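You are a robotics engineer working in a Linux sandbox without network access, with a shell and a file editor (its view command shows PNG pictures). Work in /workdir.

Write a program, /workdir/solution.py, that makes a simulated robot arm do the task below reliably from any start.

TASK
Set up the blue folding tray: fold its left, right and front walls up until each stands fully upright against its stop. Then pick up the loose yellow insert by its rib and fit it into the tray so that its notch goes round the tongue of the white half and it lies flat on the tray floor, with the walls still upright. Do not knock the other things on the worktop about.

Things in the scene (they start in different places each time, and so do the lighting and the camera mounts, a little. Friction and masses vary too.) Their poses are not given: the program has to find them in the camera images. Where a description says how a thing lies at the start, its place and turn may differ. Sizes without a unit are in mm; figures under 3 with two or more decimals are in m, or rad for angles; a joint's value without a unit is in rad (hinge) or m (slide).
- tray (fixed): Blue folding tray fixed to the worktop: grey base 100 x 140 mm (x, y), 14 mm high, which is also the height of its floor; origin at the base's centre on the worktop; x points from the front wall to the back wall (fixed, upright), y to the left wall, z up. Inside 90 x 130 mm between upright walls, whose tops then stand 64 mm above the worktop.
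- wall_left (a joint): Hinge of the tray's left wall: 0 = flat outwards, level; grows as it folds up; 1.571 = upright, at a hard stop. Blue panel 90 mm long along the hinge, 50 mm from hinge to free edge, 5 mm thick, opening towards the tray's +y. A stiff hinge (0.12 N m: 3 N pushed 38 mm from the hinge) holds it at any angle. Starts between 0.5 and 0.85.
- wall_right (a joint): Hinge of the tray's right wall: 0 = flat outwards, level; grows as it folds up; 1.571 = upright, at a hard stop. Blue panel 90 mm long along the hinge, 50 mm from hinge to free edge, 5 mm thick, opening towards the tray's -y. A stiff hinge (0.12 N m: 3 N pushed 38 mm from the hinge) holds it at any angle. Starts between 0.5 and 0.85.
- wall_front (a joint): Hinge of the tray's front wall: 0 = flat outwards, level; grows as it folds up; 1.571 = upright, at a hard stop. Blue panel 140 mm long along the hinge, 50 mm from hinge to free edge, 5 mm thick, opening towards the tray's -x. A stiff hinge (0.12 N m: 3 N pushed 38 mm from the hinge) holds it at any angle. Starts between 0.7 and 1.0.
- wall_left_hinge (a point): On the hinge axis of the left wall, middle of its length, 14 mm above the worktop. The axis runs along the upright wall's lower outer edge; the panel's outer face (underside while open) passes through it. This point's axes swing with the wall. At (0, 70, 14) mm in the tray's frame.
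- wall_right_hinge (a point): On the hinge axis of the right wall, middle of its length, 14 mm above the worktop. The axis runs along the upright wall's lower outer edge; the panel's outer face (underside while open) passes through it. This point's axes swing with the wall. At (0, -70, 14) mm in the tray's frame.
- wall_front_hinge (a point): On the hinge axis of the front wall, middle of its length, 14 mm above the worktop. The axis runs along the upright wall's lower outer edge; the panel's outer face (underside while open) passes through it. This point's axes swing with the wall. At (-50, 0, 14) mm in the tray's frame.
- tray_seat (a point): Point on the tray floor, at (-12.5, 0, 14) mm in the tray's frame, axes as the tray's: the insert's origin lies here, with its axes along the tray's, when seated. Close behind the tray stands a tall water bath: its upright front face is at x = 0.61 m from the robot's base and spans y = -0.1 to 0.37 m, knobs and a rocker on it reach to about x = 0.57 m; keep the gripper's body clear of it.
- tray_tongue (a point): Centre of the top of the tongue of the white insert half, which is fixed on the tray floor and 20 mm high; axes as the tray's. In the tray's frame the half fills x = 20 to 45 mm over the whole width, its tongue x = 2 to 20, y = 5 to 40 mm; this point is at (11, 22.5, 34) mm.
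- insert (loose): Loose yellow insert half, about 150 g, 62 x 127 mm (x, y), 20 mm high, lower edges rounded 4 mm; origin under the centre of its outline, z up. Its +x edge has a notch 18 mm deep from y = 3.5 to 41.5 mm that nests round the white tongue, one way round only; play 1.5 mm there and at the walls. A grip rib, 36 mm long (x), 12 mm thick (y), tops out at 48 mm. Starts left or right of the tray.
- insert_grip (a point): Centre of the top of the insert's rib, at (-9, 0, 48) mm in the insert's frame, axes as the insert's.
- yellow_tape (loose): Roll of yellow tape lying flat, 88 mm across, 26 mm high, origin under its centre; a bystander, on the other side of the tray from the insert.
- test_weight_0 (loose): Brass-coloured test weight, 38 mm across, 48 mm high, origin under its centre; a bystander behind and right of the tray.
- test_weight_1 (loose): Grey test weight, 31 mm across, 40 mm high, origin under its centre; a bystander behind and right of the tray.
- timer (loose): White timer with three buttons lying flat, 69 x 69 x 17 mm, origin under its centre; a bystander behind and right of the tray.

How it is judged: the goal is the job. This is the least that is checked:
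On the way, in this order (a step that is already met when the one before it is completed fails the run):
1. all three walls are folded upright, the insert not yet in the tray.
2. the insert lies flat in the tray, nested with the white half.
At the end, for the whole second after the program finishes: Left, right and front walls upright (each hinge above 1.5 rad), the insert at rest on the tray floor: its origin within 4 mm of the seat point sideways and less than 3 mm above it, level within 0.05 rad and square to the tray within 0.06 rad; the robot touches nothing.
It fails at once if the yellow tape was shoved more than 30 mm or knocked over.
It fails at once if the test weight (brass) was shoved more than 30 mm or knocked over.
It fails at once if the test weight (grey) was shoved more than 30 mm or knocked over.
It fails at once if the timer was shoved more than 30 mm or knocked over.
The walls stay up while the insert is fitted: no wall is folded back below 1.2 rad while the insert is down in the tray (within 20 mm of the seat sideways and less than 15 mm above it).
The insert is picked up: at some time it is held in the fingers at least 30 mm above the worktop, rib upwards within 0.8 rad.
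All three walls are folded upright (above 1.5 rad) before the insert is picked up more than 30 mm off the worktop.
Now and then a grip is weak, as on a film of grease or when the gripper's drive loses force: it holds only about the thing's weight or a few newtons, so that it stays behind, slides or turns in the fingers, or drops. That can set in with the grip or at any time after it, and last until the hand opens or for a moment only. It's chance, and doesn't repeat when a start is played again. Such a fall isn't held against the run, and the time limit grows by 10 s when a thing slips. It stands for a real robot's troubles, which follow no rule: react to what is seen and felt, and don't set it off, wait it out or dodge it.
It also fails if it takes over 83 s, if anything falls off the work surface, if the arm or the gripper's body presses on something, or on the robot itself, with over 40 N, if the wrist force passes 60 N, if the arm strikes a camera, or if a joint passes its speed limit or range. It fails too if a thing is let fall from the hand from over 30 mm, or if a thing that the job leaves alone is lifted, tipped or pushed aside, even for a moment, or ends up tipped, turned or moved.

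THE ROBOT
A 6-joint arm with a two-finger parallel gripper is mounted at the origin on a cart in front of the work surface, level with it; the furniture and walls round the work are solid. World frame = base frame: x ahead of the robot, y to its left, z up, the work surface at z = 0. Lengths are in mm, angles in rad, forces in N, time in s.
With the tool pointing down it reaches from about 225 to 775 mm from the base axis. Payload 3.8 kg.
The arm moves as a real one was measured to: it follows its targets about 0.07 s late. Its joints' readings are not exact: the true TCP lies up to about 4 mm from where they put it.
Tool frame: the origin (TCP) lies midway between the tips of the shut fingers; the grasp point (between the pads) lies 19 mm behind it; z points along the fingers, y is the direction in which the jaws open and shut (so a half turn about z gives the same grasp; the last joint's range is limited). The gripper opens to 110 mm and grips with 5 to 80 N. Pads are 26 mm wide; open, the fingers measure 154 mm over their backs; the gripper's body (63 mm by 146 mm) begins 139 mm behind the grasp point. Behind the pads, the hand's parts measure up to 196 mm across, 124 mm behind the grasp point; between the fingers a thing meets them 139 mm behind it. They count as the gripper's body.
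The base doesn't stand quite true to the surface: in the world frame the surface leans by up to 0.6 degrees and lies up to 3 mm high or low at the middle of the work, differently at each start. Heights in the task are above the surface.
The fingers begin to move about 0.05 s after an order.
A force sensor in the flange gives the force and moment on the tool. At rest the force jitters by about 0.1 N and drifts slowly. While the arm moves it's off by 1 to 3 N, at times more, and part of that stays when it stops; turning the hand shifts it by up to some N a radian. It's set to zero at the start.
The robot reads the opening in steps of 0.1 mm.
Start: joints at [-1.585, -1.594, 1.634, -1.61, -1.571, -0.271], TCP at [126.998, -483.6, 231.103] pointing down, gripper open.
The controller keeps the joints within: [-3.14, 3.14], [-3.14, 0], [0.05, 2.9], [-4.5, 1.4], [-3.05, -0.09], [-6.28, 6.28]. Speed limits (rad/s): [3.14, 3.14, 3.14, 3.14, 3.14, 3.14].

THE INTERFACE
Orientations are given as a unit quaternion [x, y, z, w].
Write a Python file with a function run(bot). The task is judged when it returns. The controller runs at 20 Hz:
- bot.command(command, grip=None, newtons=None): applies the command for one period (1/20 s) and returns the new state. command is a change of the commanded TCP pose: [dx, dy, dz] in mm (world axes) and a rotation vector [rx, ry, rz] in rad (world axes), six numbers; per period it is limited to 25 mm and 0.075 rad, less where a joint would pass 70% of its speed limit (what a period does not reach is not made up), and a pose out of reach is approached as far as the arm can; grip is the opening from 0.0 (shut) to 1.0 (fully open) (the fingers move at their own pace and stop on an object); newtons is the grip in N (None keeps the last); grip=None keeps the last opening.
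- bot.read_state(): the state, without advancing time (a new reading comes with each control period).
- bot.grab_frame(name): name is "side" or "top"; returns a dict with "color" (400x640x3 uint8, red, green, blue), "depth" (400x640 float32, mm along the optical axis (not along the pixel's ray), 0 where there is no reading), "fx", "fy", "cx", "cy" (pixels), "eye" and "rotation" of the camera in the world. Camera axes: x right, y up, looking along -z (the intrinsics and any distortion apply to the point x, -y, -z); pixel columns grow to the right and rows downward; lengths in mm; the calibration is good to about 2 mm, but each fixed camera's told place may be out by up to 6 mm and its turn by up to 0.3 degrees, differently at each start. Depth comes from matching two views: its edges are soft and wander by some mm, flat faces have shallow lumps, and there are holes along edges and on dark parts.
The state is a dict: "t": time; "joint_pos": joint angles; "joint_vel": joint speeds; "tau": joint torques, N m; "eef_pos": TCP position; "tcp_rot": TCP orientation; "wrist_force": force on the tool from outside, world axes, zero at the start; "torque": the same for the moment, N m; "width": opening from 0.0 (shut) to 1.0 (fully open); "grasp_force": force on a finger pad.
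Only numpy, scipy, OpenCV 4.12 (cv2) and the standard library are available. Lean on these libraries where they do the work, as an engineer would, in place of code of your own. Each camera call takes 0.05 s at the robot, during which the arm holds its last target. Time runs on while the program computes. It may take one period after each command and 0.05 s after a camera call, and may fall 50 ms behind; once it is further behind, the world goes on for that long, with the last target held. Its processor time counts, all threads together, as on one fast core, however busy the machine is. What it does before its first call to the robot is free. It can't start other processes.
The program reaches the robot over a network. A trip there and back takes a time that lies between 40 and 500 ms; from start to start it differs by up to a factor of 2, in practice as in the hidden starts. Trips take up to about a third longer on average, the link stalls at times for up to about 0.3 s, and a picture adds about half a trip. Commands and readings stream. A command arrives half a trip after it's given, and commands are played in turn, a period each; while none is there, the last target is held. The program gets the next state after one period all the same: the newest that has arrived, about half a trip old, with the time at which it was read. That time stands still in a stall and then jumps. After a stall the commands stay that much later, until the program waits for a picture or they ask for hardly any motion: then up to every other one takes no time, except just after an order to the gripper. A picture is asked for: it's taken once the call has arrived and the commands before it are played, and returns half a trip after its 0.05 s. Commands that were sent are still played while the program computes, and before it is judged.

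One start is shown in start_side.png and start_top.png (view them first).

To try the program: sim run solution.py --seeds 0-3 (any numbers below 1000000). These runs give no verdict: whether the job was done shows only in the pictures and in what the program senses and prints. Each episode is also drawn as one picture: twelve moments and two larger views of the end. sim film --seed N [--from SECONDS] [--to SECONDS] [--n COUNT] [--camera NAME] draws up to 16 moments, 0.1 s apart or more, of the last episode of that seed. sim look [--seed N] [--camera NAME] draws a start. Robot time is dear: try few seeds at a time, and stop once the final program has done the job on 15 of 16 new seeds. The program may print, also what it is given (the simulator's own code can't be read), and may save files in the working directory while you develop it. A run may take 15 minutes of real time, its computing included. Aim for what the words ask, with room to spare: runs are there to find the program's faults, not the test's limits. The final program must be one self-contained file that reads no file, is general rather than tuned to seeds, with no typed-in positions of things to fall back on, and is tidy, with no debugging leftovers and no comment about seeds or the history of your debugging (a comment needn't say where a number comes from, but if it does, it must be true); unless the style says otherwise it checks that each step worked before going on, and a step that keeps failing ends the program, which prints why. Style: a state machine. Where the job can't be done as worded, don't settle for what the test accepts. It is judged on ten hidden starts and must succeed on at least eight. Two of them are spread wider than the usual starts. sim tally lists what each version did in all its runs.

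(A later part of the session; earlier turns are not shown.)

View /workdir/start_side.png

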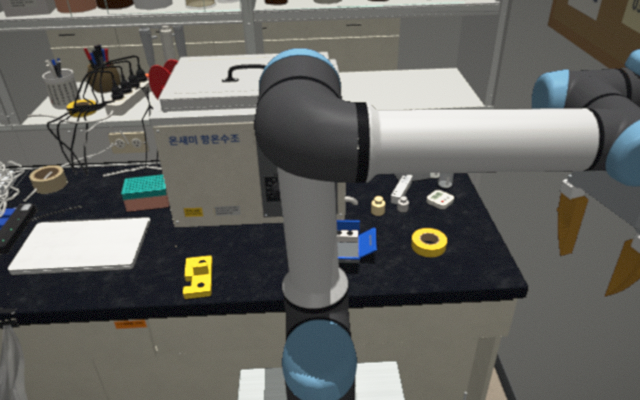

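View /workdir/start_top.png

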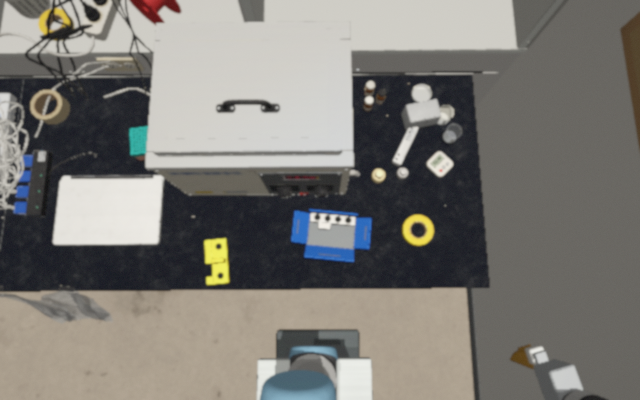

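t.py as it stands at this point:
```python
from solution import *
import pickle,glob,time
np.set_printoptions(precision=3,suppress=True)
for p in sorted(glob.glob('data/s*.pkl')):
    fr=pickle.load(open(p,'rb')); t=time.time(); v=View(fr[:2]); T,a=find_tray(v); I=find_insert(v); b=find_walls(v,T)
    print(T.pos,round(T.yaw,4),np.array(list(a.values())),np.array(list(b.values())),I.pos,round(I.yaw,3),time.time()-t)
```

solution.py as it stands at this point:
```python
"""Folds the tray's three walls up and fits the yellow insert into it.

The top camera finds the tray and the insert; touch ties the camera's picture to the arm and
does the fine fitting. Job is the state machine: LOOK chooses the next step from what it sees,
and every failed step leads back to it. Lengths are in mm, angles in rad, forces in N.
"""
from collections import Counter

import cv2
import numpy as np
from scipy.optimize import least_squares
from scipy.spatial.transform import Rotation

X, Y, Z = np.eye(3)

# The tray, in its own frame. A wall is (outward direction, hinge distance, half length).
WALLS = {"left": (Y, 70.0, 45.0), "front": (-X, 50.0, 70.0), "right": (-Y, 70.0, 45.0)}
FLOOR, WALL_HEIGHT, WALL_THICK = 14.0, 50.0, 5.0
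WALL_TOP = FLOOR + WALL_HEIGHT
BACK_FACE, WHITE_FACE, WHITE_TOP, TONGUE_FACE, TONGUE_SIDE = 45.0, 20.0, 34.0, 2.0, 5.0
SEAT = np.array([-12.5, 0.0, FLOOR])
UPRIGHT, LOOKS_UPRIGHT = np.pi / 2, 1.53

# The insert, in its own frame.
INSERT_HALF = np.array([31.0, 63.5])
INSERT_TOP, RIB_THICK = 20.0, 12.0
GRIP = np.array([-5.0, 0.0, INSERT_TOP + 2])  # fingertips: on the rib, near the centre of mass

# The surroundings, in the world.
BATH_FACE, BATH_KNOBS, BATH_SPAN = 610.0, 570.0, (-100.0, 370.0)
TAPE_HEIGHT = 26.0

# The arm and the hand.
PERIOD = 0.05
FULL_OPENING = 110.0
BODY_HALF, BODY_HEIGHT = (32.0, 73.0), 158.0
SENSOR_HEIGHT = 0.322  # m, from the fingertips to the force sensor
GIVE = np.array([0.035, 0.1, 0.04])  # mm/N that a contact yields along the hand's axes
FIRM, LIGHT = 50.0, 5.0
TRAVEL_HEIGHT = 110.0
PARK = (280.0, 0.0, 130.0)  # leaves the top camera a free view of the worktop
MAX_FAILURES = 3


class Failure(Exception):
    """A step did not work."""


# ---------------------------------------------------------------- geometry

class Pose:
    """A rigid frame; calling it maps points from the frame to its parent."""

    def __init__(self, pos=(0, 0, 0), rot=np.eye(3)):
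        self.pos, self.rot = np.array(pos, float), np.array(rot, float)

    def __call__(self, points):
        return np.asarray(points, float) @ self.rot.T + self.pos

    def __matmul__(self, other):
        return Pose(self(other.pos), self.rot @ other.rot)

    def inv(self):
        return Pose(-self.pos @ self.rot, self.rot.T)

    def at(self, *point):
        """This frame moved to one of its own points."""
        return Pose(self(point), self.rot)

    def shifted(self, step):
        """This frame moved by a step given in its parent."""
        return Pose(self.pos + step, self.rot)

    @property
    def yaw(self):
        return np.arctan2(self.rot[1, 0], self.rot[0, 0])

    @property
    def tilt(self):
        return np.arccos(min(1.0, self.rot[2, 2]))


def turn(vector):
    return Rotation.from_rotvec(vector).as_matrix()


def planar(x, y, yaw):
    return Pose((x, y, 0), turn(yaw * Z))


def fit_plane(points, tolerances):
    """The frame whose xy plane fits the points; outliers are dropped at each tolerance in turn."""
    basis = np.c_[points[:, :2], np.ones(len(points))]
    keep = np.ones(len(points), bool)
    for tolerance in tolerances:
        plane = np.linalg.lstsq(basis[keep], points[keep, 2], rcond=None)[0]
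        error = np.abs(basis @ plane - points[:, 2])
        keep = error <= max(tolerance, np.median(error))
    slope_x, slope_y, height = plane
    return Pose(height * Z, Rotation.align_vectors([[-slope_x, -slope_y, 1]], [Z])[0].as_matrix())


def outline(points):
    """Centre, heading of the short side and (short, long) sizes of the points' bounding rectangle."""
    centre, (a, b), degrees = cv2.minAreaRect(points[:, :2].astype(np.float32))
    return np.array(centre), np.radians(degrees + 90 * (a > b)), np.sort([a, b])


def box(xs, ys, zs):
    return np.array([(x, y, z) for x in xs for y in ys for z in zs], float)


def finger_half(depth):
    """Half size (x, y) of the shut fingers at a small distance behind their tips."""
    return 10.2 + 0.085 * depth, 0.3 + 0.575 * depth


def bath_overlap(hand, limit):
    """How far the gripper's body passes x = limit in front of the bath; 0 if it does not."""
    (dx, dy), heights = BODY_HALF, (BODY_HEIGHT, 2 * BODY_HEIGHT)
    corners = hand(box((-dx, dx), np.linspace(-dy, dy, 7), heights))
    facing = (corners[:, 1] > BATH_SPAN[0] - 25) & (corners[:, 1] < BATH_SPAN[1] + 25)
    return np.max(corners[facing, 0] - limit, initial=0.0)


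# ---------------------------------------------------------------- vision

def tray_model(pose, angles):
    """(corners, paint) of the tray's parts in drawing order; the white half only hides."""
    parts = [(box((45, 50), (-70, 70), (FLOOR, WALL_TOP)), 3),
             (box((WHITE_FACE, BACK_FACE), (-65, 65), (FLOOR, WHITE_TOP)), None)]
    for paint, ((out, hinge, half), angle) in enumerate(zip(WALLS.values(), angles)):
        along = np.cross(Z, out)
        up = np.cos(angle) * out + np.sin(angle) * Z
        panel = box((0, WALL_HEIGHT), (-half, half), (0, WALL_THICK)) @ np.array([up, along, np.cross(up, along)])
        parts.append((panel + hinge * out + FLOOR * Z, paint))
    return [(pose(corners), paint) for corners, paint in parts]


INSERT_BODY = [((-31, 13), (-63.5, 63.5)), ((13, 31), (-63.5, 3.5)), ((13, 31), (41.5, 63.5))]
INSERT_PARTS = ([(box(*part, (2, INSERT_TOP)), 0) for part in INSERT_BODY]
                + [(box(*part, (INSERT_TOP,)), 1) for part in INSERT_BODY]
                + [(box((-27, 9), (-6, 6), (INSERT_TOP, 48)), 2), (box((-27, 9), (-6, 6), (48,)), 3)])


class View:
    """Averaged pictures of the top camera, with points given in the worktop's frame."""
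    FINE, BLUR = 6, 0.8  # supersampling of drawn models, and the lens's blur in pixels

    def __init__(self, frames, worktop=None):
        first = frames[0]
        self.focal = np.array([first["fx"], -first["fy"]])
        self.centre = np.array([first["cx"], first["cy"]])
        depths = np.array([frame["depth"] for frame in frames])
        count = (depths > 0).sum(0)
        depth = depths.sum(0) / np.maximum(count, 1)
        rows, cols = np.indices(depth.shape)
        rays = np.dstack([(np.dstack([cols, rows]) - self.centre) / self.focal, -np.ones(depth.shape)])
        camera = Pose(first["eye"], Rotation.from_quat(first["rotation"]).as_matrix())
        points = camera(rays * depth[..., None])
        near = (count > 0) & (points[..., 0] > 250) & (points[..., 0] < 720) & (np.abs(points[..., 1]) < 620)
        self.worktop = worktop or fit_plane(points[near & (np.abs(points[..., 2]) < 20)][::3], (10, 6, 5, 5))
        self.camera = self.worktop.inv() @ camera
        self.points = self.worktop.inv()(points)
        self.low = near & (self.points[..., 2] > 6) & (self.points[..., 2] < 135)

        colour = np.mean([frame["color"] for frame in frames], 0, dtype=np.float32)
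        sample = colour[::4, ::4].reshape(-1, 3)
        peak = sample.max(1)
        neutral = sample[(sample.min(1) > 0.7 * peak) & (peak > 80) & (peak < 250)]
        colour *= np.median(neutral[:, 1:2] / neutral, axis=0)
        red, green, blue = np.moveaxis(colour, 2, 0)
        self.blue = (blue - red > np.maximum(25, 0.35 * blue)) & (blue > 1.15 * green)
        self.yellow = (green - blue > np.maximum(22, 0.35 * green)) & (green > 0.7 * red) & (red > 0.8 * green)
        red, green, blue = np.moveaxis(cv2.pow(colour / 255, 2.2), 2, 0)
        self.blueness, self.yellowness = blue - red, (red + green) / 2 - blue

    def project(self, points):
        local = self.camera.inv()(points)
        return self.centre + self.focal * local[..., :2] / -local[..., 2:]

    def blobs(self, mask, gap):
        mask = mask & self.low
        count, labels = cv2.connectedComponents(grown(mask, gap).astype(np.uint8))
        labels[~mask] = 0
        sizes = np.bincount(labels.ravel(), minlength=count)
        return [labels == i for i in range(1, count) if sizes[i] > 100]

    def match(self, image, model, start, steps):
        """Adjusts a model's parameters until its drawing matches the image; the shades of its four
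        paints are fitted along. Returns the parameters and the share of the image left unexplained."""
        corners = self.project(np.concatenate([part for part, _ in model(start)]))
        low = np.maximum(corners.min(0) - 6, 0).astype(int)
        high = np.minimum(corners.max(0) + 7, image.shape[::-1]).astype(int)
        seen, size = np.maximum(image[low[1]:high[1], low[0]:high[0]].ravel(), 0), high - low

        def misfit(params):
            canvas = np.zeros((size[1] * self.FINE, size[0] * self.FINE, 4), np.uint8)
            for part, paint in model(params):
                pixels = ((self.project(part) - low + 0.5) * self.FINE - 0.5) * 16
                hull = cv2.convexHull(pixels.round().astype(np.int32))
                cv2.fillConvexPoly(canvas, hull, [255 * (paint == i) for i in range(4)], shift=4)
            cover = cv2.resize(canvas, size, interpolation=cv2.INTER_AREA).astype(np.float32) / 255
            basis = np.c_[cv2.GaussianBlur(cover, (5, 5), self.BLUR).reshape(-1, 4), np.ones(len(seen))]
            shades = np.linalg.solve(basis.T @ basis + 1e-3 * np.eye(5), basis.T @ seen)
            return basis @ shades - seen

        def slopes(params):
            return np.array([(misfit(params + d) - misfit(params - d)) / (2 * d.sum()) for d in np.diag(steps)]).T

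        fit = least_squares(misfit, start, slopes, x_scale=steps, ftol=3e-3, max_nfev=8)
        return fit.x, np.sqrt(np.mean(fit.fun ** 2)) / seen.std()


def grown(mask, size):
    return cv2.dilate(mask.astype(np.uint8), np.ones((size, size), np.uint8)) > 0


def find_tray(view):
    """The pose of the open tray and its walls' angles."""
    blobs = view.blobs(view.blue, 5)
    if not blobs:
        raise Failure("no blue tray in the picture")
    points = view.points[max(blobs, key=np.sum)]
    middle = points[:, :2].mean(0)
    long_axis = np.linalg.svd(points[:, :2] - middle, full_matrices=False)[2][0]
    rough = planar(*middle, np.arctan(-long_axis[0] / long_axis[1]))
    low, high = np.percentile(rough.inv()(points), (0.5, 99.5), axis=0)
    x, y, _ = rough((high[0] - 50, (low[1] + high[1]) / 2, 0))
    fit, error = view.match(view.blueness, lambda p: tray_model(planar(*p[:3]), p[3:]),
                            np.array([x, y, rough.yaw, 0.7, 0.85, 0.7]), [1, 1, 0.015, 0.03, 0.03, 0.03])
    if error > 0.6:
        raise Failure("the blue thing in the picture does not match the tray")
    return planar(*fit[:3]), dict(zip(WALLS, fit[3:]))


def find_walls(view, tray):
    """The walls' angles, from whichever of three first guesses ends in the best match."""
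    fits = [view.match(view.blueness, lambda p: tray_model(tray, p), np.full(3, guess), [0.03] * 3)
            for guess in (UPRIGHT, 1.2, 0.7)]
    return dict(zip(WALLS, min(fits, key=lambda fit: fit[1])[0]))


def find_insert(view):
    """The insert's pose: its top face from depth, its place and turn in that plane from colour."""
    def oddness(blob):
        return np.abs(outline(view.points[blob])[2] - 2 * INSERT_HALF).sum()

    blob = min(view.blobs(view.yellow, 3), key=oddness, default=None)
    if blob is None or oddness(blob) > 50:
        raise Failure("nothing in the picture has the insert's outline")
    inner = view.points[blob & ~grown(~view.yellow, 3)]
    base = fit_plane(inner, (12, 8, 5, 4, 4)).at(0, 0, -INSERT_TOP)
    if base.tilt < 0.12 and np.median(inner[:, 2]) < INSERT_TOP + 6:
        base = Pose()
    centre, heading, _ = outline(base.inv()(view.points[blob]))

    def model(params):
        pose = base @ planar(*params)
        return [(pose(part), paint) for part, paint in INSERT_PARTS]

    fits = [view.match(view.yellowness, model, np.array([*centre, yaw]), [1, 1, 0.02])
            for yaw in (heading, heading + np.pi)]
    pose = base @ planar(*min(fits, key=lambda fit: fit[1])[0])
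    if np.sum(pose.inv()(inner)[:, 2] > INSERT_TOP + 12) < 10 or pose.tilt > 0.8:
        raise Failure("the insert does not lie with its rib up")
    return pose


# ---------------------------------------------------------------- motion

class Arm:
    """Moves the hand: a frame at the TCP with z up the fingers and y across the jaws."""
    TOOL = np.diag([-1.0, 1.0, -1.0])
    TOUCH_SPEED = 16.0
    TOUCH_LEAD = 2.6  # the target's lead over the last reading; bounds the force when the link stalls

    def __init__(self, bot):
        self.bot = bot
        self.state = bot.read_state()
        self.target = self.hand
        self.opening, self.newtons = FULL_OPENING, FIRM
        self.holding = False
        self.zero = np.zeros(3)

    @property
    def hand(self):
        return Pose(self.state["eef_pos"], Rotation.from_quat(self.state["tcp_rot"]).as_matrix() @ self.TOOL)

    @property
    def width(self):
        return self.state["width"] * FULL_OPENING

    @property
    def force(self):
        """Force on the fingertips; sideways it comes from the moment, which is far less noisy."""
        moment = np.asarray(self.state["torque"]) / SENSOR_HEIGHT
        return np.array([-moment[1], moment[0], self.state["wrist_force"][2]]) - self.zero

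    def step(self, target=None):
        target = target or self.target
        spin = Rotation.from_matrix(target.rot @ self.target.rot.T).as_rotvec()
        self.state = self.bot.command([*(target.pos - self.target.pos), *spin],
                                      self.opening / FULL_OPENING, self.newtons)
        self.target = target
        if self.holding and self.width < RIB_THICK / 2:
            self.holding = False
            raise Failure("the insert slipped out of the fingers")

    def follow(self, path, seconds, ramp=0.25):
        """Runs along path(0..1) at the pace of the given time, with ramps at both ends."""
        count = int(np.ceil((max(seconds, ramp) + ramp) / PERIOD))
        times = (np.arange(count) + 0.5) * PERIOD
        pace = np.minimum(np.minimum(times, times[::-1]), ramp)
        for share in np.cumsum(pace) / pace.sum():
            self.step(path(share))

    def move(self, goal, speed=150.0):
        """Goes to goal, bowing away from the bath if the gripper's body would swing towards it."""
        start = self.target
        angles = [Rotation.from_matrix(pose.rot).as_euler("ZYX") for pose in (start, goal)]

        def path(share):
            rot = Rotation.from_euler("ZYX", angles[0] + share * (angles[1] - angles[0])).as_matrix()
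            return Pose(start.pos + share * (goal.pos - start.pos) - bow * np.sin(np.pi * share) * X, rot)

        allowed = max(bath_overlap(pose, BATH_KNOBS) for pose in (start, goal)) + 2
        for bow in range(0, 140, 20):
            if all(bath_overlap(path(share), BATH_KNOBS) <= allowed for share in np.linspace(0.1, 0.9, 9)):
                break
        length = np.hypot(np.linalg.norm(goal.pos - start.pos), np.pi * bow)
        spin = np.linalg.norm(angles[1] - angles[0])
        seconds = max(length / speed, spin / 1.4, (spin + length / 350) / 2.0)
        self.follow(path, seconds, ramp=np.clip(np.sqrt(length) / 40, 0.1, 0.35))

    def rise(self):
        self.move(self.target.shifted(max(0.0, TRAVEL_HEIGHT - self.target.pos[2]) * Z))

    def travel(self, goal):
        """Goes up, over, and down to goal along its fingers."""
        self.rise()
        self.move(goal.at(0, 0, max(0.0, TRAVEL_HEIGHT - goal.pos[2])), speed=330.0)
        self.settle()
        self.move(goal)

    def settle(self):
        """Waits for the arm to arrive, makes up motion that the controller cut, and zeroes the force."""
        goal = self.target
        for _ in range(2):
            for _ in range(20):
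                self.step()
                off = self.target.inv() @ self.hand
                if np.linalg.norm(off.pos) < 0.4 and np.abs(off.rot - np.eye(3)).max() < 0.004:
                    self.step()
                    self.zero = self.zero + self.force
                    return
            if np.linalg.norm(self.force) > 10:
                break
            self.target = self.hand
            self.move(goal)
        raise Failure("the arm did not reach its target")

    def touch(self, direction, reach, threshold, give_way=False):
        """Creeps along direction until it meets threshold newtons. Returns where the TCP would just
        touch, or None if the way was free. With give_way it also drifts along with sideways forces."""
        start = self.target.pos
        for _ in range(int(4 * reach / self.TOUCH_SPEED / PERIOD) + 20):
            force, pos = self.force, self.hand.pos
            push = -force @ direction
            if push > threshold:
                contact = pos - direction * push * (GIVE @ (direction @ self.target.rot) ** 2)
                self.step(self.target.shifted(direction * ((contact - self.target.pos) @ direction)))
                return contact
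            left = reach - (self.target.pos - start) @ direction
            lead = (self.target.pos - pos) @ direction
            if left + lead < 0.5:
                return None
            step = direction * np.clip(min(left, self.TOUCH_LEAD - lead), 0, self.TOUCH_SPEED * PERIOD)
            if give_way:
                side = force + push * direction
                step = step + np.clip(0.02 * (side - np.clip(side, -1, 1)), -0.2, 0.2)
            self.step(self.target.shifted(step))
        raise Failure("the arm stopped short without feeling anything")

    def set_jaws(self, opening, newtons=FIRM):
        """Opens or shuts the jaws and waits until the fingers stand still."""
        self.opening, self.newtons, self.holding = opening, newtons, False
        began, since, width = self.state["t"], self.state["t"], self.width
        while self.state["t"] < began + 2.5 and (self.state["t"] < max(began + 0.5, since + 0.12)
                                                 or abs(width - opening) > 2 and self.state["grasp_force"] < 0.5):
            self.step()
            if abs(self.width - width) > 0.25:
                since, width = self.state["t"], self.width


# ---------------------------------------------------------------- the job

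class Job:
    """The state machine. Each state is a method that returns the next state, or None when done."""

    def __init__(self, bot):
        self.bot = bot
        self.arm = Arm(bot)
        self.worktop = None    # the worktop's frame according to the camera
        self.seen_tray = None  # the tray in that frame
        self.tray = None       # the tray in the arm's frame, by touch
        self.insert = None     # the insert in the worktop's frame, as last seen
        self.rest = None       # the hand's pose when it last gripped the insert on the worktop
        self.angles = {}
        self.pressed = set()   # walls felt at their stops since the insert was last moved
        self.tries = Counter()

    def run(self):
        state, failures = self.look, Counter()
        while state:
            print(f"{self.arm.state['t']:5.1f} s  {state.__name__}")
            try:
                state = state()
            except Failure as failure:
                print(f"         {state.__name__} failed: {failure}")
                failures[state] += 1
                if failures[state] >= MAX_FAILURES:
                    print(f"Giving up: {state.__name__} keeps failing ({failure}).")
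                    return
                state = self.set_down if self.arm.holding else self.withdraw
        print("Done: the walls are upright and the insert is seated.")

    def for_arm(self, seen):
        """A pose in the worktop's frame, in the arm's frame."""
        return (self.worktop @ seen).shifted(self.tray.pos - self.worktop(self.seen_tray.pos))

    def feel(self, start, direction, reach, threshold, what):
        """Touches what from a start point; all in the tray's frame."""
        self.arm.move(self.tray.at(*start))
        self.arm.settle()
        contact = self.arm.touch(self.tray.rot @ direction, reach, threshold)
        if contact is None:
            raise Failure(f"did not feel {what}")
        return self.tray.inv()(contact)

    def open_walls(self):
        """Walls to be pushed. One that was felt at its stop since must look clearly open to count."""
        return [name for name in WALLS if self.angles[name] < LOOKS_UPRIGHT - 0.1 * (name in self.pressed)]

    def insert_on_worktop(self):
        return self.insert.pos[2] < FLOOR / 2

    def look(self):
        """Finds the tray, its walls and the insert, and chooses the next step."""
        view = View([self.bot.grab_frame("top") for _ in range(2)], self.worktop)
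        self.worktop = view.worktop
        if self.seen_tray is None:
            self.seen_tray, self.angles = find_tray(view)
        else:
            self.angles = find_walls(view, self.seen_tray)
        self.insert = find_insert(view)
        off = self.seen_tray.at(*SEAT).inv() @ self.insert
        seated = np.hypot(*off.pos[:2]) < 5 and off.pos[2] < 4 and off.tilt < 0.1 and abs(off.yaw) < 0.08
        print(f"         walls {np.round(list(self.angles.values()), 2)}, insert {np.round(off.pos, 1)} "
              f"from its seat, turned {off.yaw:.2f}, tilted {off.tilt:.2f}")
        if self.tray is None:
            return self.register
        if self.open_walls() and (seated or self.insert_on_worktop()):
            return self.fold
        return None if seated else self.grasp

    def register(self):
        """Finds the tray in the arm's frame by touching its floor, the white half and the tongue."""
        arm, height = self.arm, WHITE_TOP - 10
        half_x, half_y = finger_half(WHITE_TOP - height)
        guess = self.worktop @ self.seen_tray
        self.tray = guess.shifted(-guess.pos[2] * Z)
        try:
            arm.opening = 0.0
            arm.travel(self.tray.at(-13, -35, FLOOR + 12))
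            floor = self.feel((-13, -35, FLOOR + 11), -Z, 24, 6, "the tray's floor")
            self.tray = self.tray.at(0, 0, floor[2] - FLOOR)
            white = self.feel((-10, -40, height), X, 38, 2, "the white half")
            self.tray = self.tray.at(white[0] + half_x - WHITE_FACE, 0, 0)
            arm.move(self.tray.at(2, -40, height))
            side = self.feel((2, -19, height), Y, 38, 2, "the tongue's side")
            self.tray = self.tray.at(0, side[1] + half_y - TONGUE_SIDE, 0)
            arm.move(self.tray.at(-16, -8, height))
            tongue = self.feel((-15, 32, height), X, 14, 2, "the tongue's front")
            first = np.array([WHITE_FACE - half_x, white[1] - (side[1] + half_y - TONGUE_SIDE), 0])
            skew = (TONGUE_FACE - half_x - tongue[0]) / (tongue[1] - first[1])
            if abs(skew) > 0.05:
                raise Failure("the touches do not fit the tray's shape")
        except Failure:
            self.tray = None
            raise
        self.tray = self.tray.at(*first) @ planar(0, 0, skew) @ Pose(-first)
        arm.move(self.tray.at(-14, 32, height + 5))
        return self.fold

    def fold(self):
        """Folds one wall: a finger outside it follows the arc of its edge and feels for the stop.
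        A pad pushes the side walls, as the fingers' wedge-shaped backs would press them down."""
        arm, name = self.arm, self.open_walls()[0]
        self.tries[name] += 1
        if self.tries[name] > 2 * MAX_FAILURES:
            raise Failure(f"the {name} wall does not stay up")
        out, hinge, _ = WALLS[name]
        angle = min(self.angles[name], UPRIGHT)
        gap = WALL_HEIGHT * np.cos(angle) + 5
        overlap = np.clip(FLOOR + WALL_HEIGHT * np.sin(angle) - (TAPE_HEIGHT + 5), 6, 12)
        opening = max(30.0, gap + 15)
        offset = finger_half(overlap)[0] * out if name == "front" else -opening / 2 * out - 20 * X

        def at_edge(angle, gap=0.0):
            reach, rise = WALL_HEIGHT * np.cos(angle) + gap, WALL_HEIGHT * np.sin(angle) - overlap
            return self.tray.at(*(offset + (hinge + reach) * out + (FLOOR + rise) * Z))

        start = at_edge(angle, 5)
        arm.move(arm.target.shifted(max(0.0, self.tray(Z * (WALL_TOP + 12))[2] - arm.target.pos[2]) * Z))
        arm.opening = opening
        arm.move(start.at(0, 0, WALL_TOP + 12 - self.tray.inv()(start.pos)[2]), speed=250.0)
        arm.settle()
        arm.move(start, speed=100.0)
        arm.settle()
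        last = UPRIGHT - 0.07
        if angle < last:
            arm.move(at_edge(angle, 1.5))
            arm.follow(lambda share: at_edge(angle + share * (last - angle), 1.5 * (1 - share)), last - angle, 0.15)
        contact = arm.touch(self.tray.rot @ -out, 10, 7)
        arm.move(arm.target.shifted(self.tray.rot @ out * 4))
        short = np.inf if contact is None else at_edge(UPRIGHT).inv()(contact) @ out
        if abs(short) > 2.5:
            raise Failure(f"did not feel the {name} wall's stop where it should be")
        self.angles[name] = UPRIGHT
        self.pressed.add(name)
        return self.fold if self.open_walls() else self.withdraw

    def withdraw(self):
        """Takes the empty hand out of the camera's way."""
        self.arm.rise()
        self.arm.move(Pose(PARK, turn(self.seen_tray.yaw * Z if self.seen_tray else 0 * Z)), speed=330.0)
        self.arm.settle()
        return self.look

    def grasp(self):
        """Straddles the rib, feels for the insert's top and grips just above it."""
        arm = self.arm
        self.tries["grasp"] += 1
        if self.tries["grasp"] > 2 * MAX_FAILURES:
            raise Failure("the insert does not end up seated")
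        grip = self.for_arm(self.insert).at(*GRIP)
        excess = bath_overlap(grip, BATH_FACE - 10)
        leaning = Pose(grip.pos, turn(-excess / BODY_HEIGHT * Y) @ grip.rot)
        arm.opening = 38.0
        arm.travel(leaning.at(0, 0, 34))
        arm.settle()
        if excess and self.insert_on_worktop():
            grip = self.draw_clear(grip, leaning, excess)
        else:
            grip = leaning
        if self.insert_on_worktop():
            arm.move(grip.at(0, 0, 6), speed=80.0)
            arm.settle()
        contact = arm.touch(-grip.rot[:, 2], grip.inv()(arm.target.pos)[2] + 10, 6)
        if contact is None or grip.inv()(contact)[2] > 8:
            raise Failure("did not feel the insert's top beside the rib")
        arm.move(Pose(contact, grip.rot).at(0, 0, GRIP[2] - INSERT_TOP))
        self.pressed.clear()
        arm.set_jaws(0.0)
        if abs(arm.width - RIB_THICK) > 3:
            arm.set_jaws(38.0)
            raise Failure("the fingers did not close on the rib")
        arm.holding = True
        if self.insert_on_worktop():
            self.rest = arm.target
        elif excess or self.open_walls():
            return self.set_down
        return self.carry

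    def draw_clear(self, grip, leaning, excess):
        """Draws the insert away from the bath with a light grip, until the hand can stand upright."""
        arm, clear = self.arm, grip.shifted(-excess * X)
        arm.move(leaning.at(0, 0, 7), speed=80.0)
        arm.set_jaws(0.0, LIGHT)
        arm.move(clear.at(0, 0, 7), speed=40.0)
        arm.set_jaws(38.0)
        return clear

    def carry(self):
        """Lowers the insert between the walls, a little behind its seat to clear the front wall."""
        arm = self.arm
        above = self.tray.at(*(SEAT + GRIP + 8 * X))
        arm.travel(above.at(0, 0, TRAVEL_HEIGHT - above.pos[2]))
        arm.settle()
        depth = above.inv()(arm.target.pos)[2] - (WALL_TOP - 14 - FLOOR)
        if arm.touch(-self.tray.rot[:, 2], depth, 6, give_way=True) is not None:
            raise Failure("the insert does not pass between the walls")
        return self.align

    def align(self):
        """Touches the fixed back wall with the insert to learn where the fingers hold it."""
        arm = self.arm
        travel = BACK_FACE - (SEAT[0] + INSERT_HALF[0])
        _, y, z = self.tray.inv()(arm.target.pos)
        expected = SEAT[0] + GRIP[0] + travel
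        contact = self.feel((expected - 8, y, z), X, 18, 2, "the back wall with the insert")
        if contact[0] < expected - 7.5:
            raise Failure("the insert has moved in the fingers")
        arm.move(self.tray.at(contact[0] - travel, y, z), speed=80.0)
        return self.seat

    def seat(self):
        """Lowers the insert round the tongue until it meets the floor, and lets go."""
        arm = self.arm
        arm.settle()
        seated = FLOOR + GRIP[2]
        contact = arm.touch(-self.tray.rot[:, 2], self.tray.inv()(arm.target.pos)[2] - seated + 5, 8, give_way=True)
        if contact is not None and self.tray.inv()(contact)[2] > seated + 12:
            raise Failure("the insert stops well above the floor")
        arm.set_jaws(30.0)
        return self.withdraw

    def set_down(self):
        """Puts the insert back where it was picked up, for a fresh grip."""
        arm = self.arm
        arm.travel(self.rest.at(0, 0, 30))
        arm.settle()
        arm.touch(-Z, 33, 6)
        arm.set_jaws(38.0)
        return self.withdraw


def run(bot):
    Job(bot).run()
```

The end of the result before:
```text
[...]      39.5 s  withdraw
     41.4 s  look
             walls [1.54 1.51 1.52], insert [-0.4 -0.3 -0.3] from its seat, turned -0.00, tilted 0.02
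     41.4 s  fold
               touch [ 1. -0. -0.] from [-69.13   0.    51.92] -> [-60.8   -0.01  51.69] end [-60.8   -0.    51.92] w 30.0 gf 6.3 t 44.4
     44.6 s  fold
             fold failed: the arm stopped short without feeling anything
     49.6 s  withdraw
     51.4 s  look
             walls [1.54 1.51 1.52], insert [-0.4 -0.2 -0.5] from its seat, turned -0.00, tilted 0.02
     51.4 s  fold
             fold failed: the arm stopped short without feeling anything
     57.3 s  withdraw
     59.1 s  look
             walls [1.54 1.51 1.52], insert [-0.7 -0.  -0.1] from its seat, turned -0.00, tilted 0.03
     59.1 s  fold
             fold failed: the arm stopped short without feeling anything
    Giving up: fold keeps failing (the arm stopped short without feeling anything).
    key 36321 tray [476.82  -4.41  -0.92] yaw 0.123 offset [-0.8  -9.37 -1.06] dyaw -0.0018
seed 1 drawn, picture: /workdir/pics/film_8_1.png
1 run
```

```bash
cd /workdir; cat > lg.py <<'E'
import pickle,sys,numpy as np
np.set_printoptions(precision=2,suppress=True,linewidth=170)
log,fr=pickle.load(open(f'data/r{sys.argv[1]}.pkl','rb')); a,b=map(float,sys.argv[2:4]); k=int(sys.argv[4]) if len(sys.argv)>4 else 1
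for c,s in log[::k]:
    if a<=s['t']<=b: m=s['torque']/.322; print('%.2f'%s['t'],np.array(c[0][:3]),s['eef_pos'],s['wrist_force'],np.array([-m[1],m[0]]),'w %.1f gf %.1f'%(s['width']*110,s['grasp_force']))
E
python3 lg.py 36321 46 48.2; echo; python3 lg.py 36321 17.8 20.2 2; python3 -c "
import pickle,cv2,numpy as np
log,fr=pickle.load(open('data/r36321.pkl','rb'))
cv2.imwrite('m.png',np.vstack([np.hstack([fr[i]['color'][...,::-1] for i in (2,4)]),np.hstack([cv2.resize(fr[i]['color'][175:255,245:373,::-1],None,fx=5,fy=5,interpolation=cv2.INTER_NEAREST) for i in (2,4)])]))"
```

View /workdir/m.png

View /workdir/pics/film_8_1.png

```text
46.02 [0. 0. 0.] [464.91 -68.81  52.39] [ 1.38  6.65 -1.42] [0.02 0.06] w 30.0 gf 0.0
46.07 [0. 0. 0.] [464.9  -68.81  51.07] [ 1.08  7.12 -0.79] [0.03 0.05] w 30.0 gf 0.0
46.12 [0. 0. 0.] [464.94 -68.82  50.77] [ 1.48  7.19 -0.37] [0.05 0.05] w 30.0 gf 0.0
46.17 [-0.1   0.79  0.  ] [465.02 -68.86  50.8 ] [0.66 7.06 0.05] [0.08 0.01] w 30.0 gf 0.0
46.22 [-0.1   0.79  0.  ] [465.08 -68.72  50.87] [ 1.24  6.91 -0.05] [ 0.1  -0.17] w 30.0 gf 0.0
46.27 [-0.1   0.79  0.  ] [465.   -68.19  50.88] [1.22 6.9  0.36] [ 0.03 -0.04] w 30.0 gf 0.0
46.32 [-0.1   0.79  0.  ] [464.91 -67.42  50.9 ] [1.04 7.42 0.32] [0.02 0.01] w 30.0 gf 0.0
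46.37 [-0.1   0.79  0.  ] [464.82 -66.64  50.91] [2.02 6.6  0.15] [0.06 0.04] w 30.0 gf 0.0
46.42 [-0.1   0.79  0.  ] [464.72 -65.83  50.92] [1.52 7.12 0.28] [0.   0.02] w 30.0 gf 0.0
46.47 [-0.1   0.79  0.  ] [464.62 -65.04  50.92] [1.74 7.77 0.91] [0.04 0.06] w 30.0 gf 0.0
46.52 [-0.1   0.79  0.  ] [464.54 -64.24  50.94] [1.85 6.56 0.16] [0.05 0.07] w 30.0 gf 0.0
46.57 [-0.1   0.79  0.  ] [464.43 -63.44  50.93] [ 1.8   6.12 -0.42] [0.05 0.03] w 30.0 gf 0.0
46.62 [-0.1   0.79  0.  ] [464.32 -62.65  50.93] [ 1.37  5.92 -0.16] [0.08 0.02] w 30.0 gf 0.0
46.67 [-0.1   0.79  0.  ] [464.22 -61.86  50.94] [ 1.46  6.92 -0.1 ] [0.07 0.08] w 30.0 gf 0.0
46.72 [-0.1   0.79  0.  ] [464.14 -61.07  50.94] [1.87 6.55 0.02] [0.03 0.06] w 30.0 gf 0.0
46.77 [-0.05  0.4   0.  ] [464.04 -60.28  50.94] [2.25 6.77 0.12] [ 0.11 -0.03] w 30.0 gf 0.1
46.82 [0. 0. 0.] [463.98 -59.84  51.01] [ 2.67  2.46 -0.51] [ 0.7  -4.25] w 30.0 gf 2.1
46.87 [0. 0. 0.] [463.96 -59.68  51.06] [ 3.26  1.28 -1.54] [ 1.   -5.72] w 30.0 gf 2.9
46.92 [0. 0. 0.] [463.95 -59.64  51.06] [ 3.55  1.08 -1.31] [ 1.05 -5.78] w 30.0 gf 2.9
46.97 [0. 0. 0.] [463.95 -59.69  51.06] [ 3.07  0.91 -1.45] [ 1.04 -5.72] w 30.0 gf 2.8
47.02 [0. 0. 0.] [463.96 -59.67  51.06] [ 3.02  1.66 -1.44] [ 1.04 -5.62] w 30.0 gf 2.8
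47.07 [0. 0. 0.] [463.95 -59.67  51.05] [ 2.8   1.06 -1.51] [ 1.02 -5.61] w 30.0 gf 2.8
47.12 [0. 0. 0.] [463.94 -59.66  51.05] [ 2.94  1.46 -1.23] [ 1.06 -5.57] w 30.0 gf 2.8
47.17 [0. 0. 0.] [463.95 -59.69  51.05] [ 3.41  1.6  -1.37] [ 1.02 -5.57] w 30.0 gf 2.8
47.22 [0. 0. 0.] [463.97 -59.68  51.06] [ 2.88  1.36 -1.34] [ 1.01 -5.59] w 30.0 gf 2.8
47.27 [0. 0. 0.] [463.96 -59.68  51.07] [ 2.92  1.24 -1.53] [ 1.05 -5.58] w 30.0 gf 2.8
47.32 [0. 0. 0.] [463.95 -59.67  51.05] [ 3.22  1.37 -1.31] [ 1.08 -5.59] w 30.0 gf 2.8
47.37 [0. 0. 0.] [463.95 -59.68  51.06] [ 3.15  1.45 -1.5 ] [ 1.04 -5.58] w 30.0 gf 2.8
47.42 [0. 0. 0.] [463.95 -59.7   51.05] [ 3.06  1.23 -1.28] [ 1.04 -5.58] w 30.0 gf 2.8
47.47 [0. 0. 0.] [463.96 -59.69  51.06] [ 2.92  1.3  -1.7 ] [ 1.   -5.58] w 30.0 gf 2.8
47.52 [0. 0. 0.] [463.95 -59.68  51.06] [ 2.9   1.47 -1.36] [ 1.06 -5.58] w 30.0 gf 2.8
47.57 [0. 0. 0.] [463.95 -59.69  51.05] [ 2.96  1.4  -1.4 ] [ 0.98 -5.57] w 30.0 gf 2.8
47.62 [0. 0. 0.] [463.95 -59.68  51.05] [ 3.28  1.35 -1.39] [ 1.04 -5.58] w 30.0 gf 2.8
47.67 [0. 0. 0.] [463.96 -59.69  51.06] [ 3.29  1.21 -1.19] [ 1.04 -5.55] w 30.0 gf 2.8
47.72 [0. 0. 0.] [463.96 -59.69  51.05] [ 3.31  1.24 -1.42] [ 1.05 -5.56] w 30.0 gf 2.8
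47.77 [0. 0. 0.] [463.96 -59.68  51.05] [ 3.1   1.47 -1.37] [ 1.06 -5.55] w 30.0 gf 2.8
47.82 [0. 0. 0.] [463.95 -59.68  51.04] [ 3.61  1.19 -1.35] [ 1.06 -5.58] w 30.0 gf 2.8
47.87 [0. 0. 0.] [463.96 -59.68  51.05] [ 2.77  1.49 -1.35] [ 1.03 -5.57] w 30.0 gf 2.8
47.92 [0. 0. 0.] [463.95 -59.68  51.06] [ 2.99  1.25 -1.43] [ 1.02 -5.55] w 30.0 gf 2.8
47.97 [0. 0. 0.] [463.96 -59.68  51.06] [ 2.87  1.21 -1.73] [ 1.03 -5.55] w 30.0 gf 2.8
48.02 [0. 0. 0.] [463.96 -59.68  51.06] [ 3.25  1.48 -1.68] [ 1.05 -5.56] w 30.0 gf 2.8
48.07 [0. 0. 0.] [463.95 -59.69  51.05] [ 2.93  1.12 -1.66] [ 1.04 -5.56] w 30.0 gf 2.8
48.12 [0. 0. 0.] [463.95 -59.68  51.06] [ 2.93  1.33 -1.31] [ 1.02 -5.59] w 30.0 gf 2.8
48.17 [0. 0. 0.] [463.94 -59.68  51.05] [ 2.88  1.33 -1.16] [ 1.03 -5.58] w 30.0 gf 2.8

17.84 [-0.04  0.02 -4.78] [467.94 -90.66  59.48] [2.16 7.54 0.34] [0.06 0.05] w 58.3 gf 0.0
17.94 [-0.04  0.02 -4.78] [467.81 -90.6   49.87] [ 1.9   7.07 -0.01] [0.07 0.01] w 58.3 gf 0.0
18.04 [-0.02  0.01 -2.21] [467.67 -90.54  40.43] [ 1.83  7.33 -0.68] [0.05 0.06] w 58.3 gf 0.0
18.14 [0. 0. 0.] [467.48 -90.47  34.16] [ 2.25  6.3  -0.64] [0.06 0.06] w 58.3 gf 0.0
18.24 [0. 0. 0.] [467.52 -90.47  32.81] [1.84 6.45 0.54] [0.04 0.05] w 58.3 gf 0.0
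18.34 [-0.16  1.3   0.01] [467.62 -90.41  32.88] [2.08 6.44 0.63] [ 0.07 -0.07] w 58.3 gf 0.0
18.44 [-0.05  0.43  0.  ] [467.44 -89.    32.92] [1.03 6.7  0.57] [ 0.05 -0.04] w 58.3 gf 0.0
18.54 [-0.09  0.81  0.9 ] [467.2  -87.15  32.96] [ 1.57  7.23 -0.01] [0.07 0.16] w 58.3 gf 0.0
18.64 [-0.2   1.75  1.67] [467.   -85.98  34.03] [2.29 6.23 0.08] [ 0.07 -0.11] w 58.3 gf 0.0
18.74 [-0.22  1.9   1.51] [466.7  -83.1   36.94] [ 1.81  6.32 -0.41] [ 0.14 -0.02] w 58.3 gf 0.0
18.84 [-0.24  2.03  1.33] [466.3  -79.63  40.1 ] [ 1.9   4.21 -1.31] [ 0.48 -2.45] w 58.4 gf 1.3
18.94 [-0.26  2.15  1.14] [465.89 -75.82  42.95] [ 2.18  2.39 -0.53] [ 0.39 -3.65] w 58.4 gf 1.8
19.04 [-0.27  2.25  0.93] [465.5  -71.8   45.51] [1.91 1.8  0.88] [ 0.19 -4.74] w 58.4 gf 2.2
19.14 [-0.28  2.32  0.73] [465.05 -67.53  47.63] [1.38 1.35 3.41] [-0.15 -5.43] w 58.4 gf 2.5
19.24 [-0.29  2.38  0.51] [464.6  -63.03  49.35] [1.35 1.57 5.43] [-0.6  -5.83] w 58.4 gf 2.5
19.34 [-0.25  2.02  0.25] [464.07 -58.24  50.54] [1.9  3.05 3.68] [ 0.03 -4.55] w 58.4 gf 2.0
19.44 [-0.05  0.4   0.03] [463.49 -53.7   51.13] [1.81 3.39 3.27] [ 0.31 -3.61] w 58.4 gf 1.7
19.54 [-0.1   0.79  0.  ] [463.26 -51.68  51.31] [1.8  3.33 3.09] [ 0.53 -3.19] w 58.4 gf 1.5
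19.64 [-0.07  0.57  0.  ] [463.14 -50.85  51.28] [1.69 3.3  3.29] [ 0.63 -3.35] w 58.4 gf 1.5
19.74 [-0.09  0.73  0.  ] [462.96 -49.48  51.28] [1.52 3.27 2.89] [ 0.64 -3.17] w 58.4 gf 1.4
19.84 [-0.08  0.61  0.  ] [462.81 -48.21  51.3 ] [2.02 3.25 2.77] [ 0.68 -3.11] w 58.4 gf 1.4
19.94 [-0.08  0.68  0.  ] [462.65 -46.93  51.3 ] [2.38 3.73 3.04] [ 0.63 -3.13] w 58.4 gf 1.4
20.04 [-0.08  0.66  0.  ] [462.48 -45.64  51.3 ] [2.03 1.94 2.83] [ 0.95 -5.01] w 58.4 gf 2.4
20.14 [ 0.38 -3.04 -0.01] [462.41 -45.01  51.42] [ 3.04 -3.07  0.74] [  1.9  -10.46] w 58.4 gf 5.1
```

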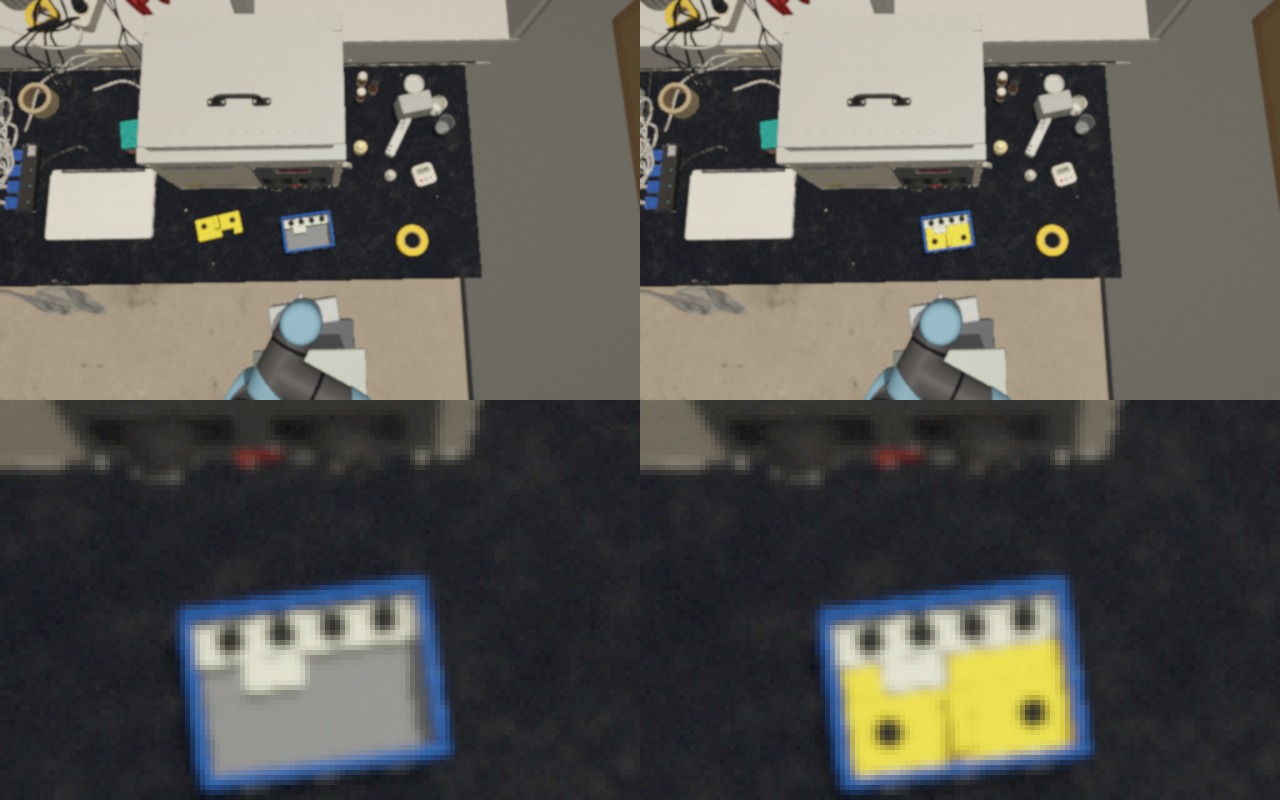

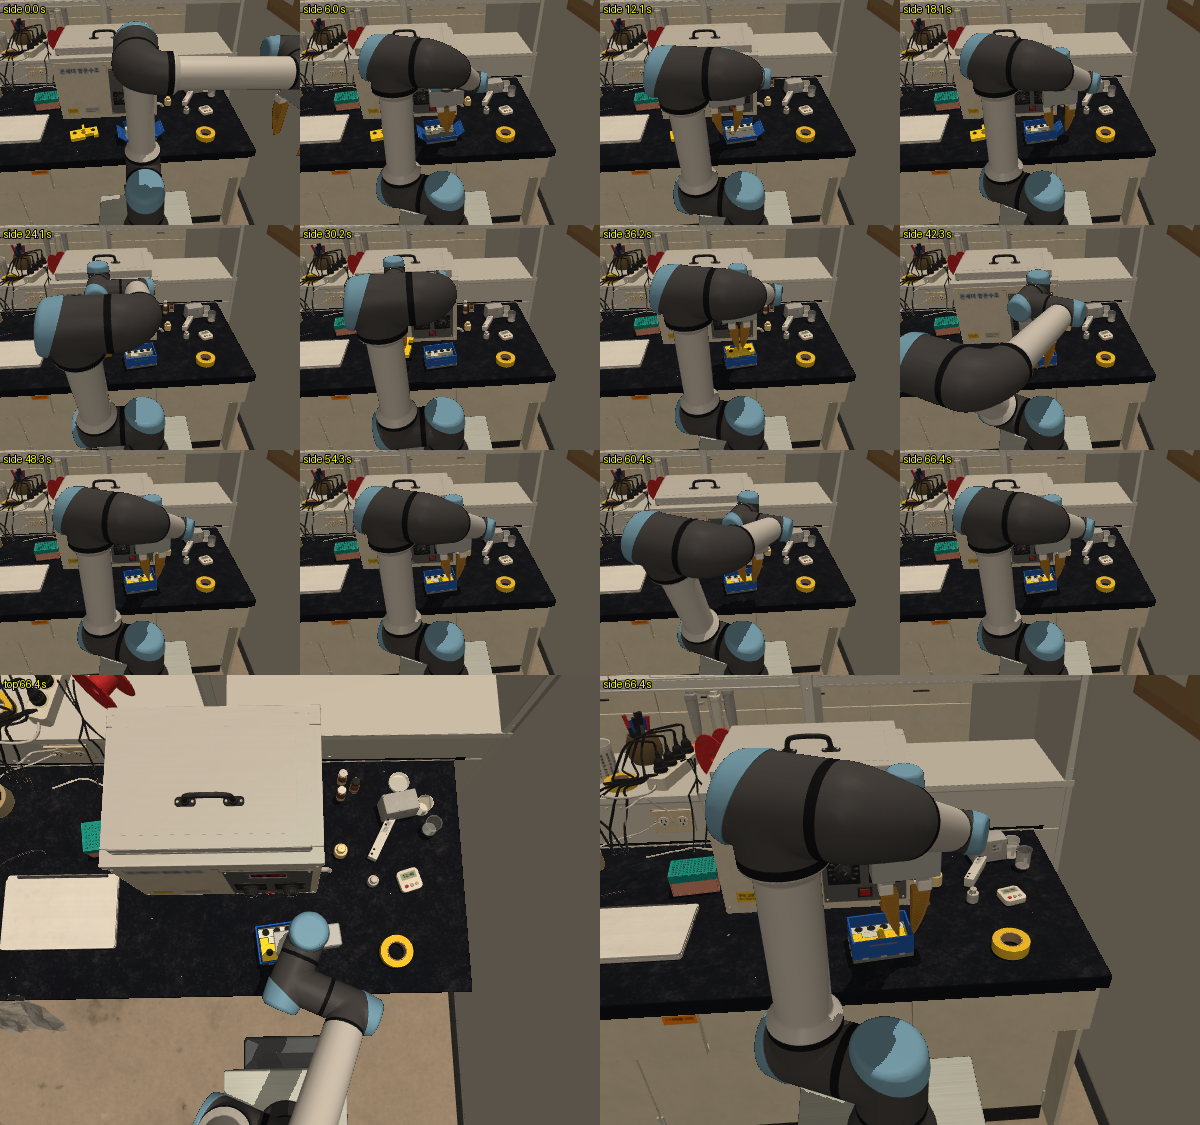

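```bash
cd /workdir; python3 - <<'E'
s=open('solution.py').read()
def rep(a,b):
    global s
    assert s.count(a)==1,a
    s=s.replace(a,b)
rep(s[s.index("def tray_model"):s.index("INSERT_BODY =")],'''def tray_model(pose, angles, insert=None):
    """(corners, paint) of the tray's parts, and of an insert lying on it, in drawing order."""
    def panel(wall, angle, span):
        out, hinge, half = wall
        along = np.cross(Z, out)
        up = np.cos(angle) * out + np.sin(angle) * Z
        axes = np.array([up, along, np.cross(up, along)])
        return pose(box(span, (-half, half), (0, WALL_THICK)) @ axes + hinge * out + FLOOR * Z)

    walls = list(enumerate(zip([*WALLS.values(), (X, 50.0, 70.0)], [*angles, UPRIGHT])))
    parts = [(pose(box((-45, 45), (-65, 65), (FLOOR,))), 5)]
    parts += [(panel(*wall, (0, WALL_HEIGHT)), paint) for paint, wall in walls]
    parts += [(pose(box((WHITE_FACE, BACK_FACE), (-65, 65), (WHITE_TOP,))), 6),
              (pose(box((TONGUE_FACE, WHITE_FACE), (TONGUE_SIDE, 40), (WHITE_TOP,))), 6)]
    if insert:
        parts += [(insert(box(*part, (INSERT_TOP,))), 7) for part in INSERT_BODY]
    parts += [(panel(*wall, (WHITE_TOP - FLOOR, WALL_HEIGHT)), paint) for paint, wall in walls]
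    return parts + [(panel(*wall, (WALL_HEIGHT,)), 4) for _, wall in walls]


''')
rep(s[s.index("        seen, size = np.max"):s.index("            return basis @ shades")],'''        seen, size = image[low[1]:high[1], low[0]:high[0]].ravel(), high - low
        paints = range(1 + max(paint for _, paint in model(start)))

        def misfit(params):
            canvas = np.full(size[::-1] * self.FINE, 255, np.uint8)
            for part, paint in model(params):
                pixels = ((self.project(part) - low + 0.5) * self.FINE - 0.5) * 16
                cv2.fillConvexPoly(canvas, cv2.convexHull(pixels.round().astype(np.int32)), paint, shift=4)
            covers = [cv2.resize(cv2.compare(canvas, paint, cv2.CMP_EQ), size, interpolation=cv2.INTER_AREA)
                      for paint in paints]
            basis = np.array([cv2.GaussianBlur(cover / 255, (5, 5), self.BLUR).ravel() for cover in covers]
                             + [np.ones(len(seen))]).T
            shades = np.linalg.solve(basis.T @ basis + 1e-3 * np.eye(basis.shape[1]), basis.T @ seen)
''')
rep('''the shades of its four
        paints''','''the shades of its
        paints''')
rep("fit, error = view.match(view.blueness,","fit, error = view.match(np.maximum(view.blueness, 0),")
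rep(s[s.index("def find_walls"):s.index("def find_insert")],'''def find_walls(view, tray, insert):
    """The walls' angles, from whichever first guess ends in the better match."""
    inside = np.hypot(*tray.inv()(insert.pos)[:2]) < 50
    image = view.blueness if inside else np.maximum(view.blueness, 0)
    fits = [view.match(image, lambda p: tray_model(tray, p, insert if inside else None),
                       np.full(3, guess), [0.03] * 3, margin=15) for guess in (UPRIGHT, 1.1)]
    return dict(zip(WALLS, min(fits, key=lambda fit: fit[1])[0]))


''')
rep("def match(self, image, model, start, steps):","def match(self, image, model, start, steps, margin=6):")
rep("corners.min(0) - 6","corners.min(0) - margin");rep("corners.max(0) + 7","corners.max(0) + margin + 1")
rep('''            self.angles = find_walls(view, self.seen_tray)
        self.insert = find_insert(view)
''','''            self.angles = find_walls(view, self.seen_tray, self.insert)
''')
rep('''        self.worktop = view.worktop
''','''        self.worktop = view.worktop
        self.insert = find_insert(view)
''')
rep("0.3 + 0.575 * depth","1.2 + 0.575 * depth")
rep('''        if angle < last:
            arm.move(at_edge(angle, 1.5))
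''','''        arm.move(at_edge(angle, 1.5))
        if angle < last:
''')
rep("-out, 10, 7)","-out, 11, 7)")
rep("abs(arm.width - RIB_THICK) > 3","abs(arm.width - RIB_THICK) > 4")
open('solution.py','w').write(s)
E
cat > t.py <<'E'
from solution import *
import pickle,glob,time
np.set_printoptions(precision=3,suppress=True)
for p in sorted(glob.glob('data/[rs]*.pkl')):
    fr=pickle.load(open(p,'rb')); fr=fr[1] if '/r' in p else fr[:2]
    t=time.time(); v=View(fr[:2]); T,a=find_tray(v); I=find_insert(v)
    print(p,T.pos,round(T.yaw,4),np.array(list(a.values())),I.pos,round(I.yaw,3),round(time.time()-t,2))
    for k in range(2,len(fr),2):
        t=time.time(); w=View(fr[k:k+2],v.worktop); I=find_insert(w); o=T.at(*SEAT).inv()@I
        print('     ',np.array(list(find_walls(w,T,I).values())),o.pos,'%.3f %.3f  %.2fs'%(o.yaw,o.tilt,time.time()-t))
E
python3 t.py
```

```text
data/r36321.pkl [476.854   4.903   0.   ] 0.1249 [0.813 0.985 0.725] [501.58  265.767   0.   ] -2.928 0.79
      [1.574 1.578 1.56 ] [ 69.516 255.784 -14.   ] -3.052 0.000  0.69s
      [1.571 1.569 1.556] [ 0.085 -0.384 -0.342] -0.004 0.016  0.71s
      [1.571 1.569 1.555] [-0.006 -0.214 -0.541] -0.003 0.020  0.70s
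      [1.571 1.568 1.556] [-0.354 -0.144 -0.127] -0.002 0.031  0.71s
data/s0.pkl [496.633 -96.232   0.   ] 0.1061 [0.623 0.857 0.582] [ 535.354 -407.198    0.   ] -2.939 0.75
data/s1.pkl [476.854   4.903   0.   ] 0.1249 [0.813 0.985 0.725] [501.58  265.767   0.   ] -2.928 0.74
data/s2.pkl [465.167 -89.202   0.   ] 0.1139 [0.665 0.796 0.681] [431.848 352.774   0.   ] -0.018 0.61
data/s3.pkl [ 517.841 -108.742    0.   ] 0.1261 [0.856 0.792 0.759] [483.415 291.931   0.   ] 0.419 0.76
data/s4.pkl [515.327  -1.912   0.   ] 0.0357 [0.802 0.837 0.618] [ 566.283 -327.804    0.   ] -0.888 0.78
data/s5.pkl [516.115  63.359   0.   ] -0.0853 [0.837 0.933 0.642] [447.039 354.009   0.   ] -2.405 0.75
```

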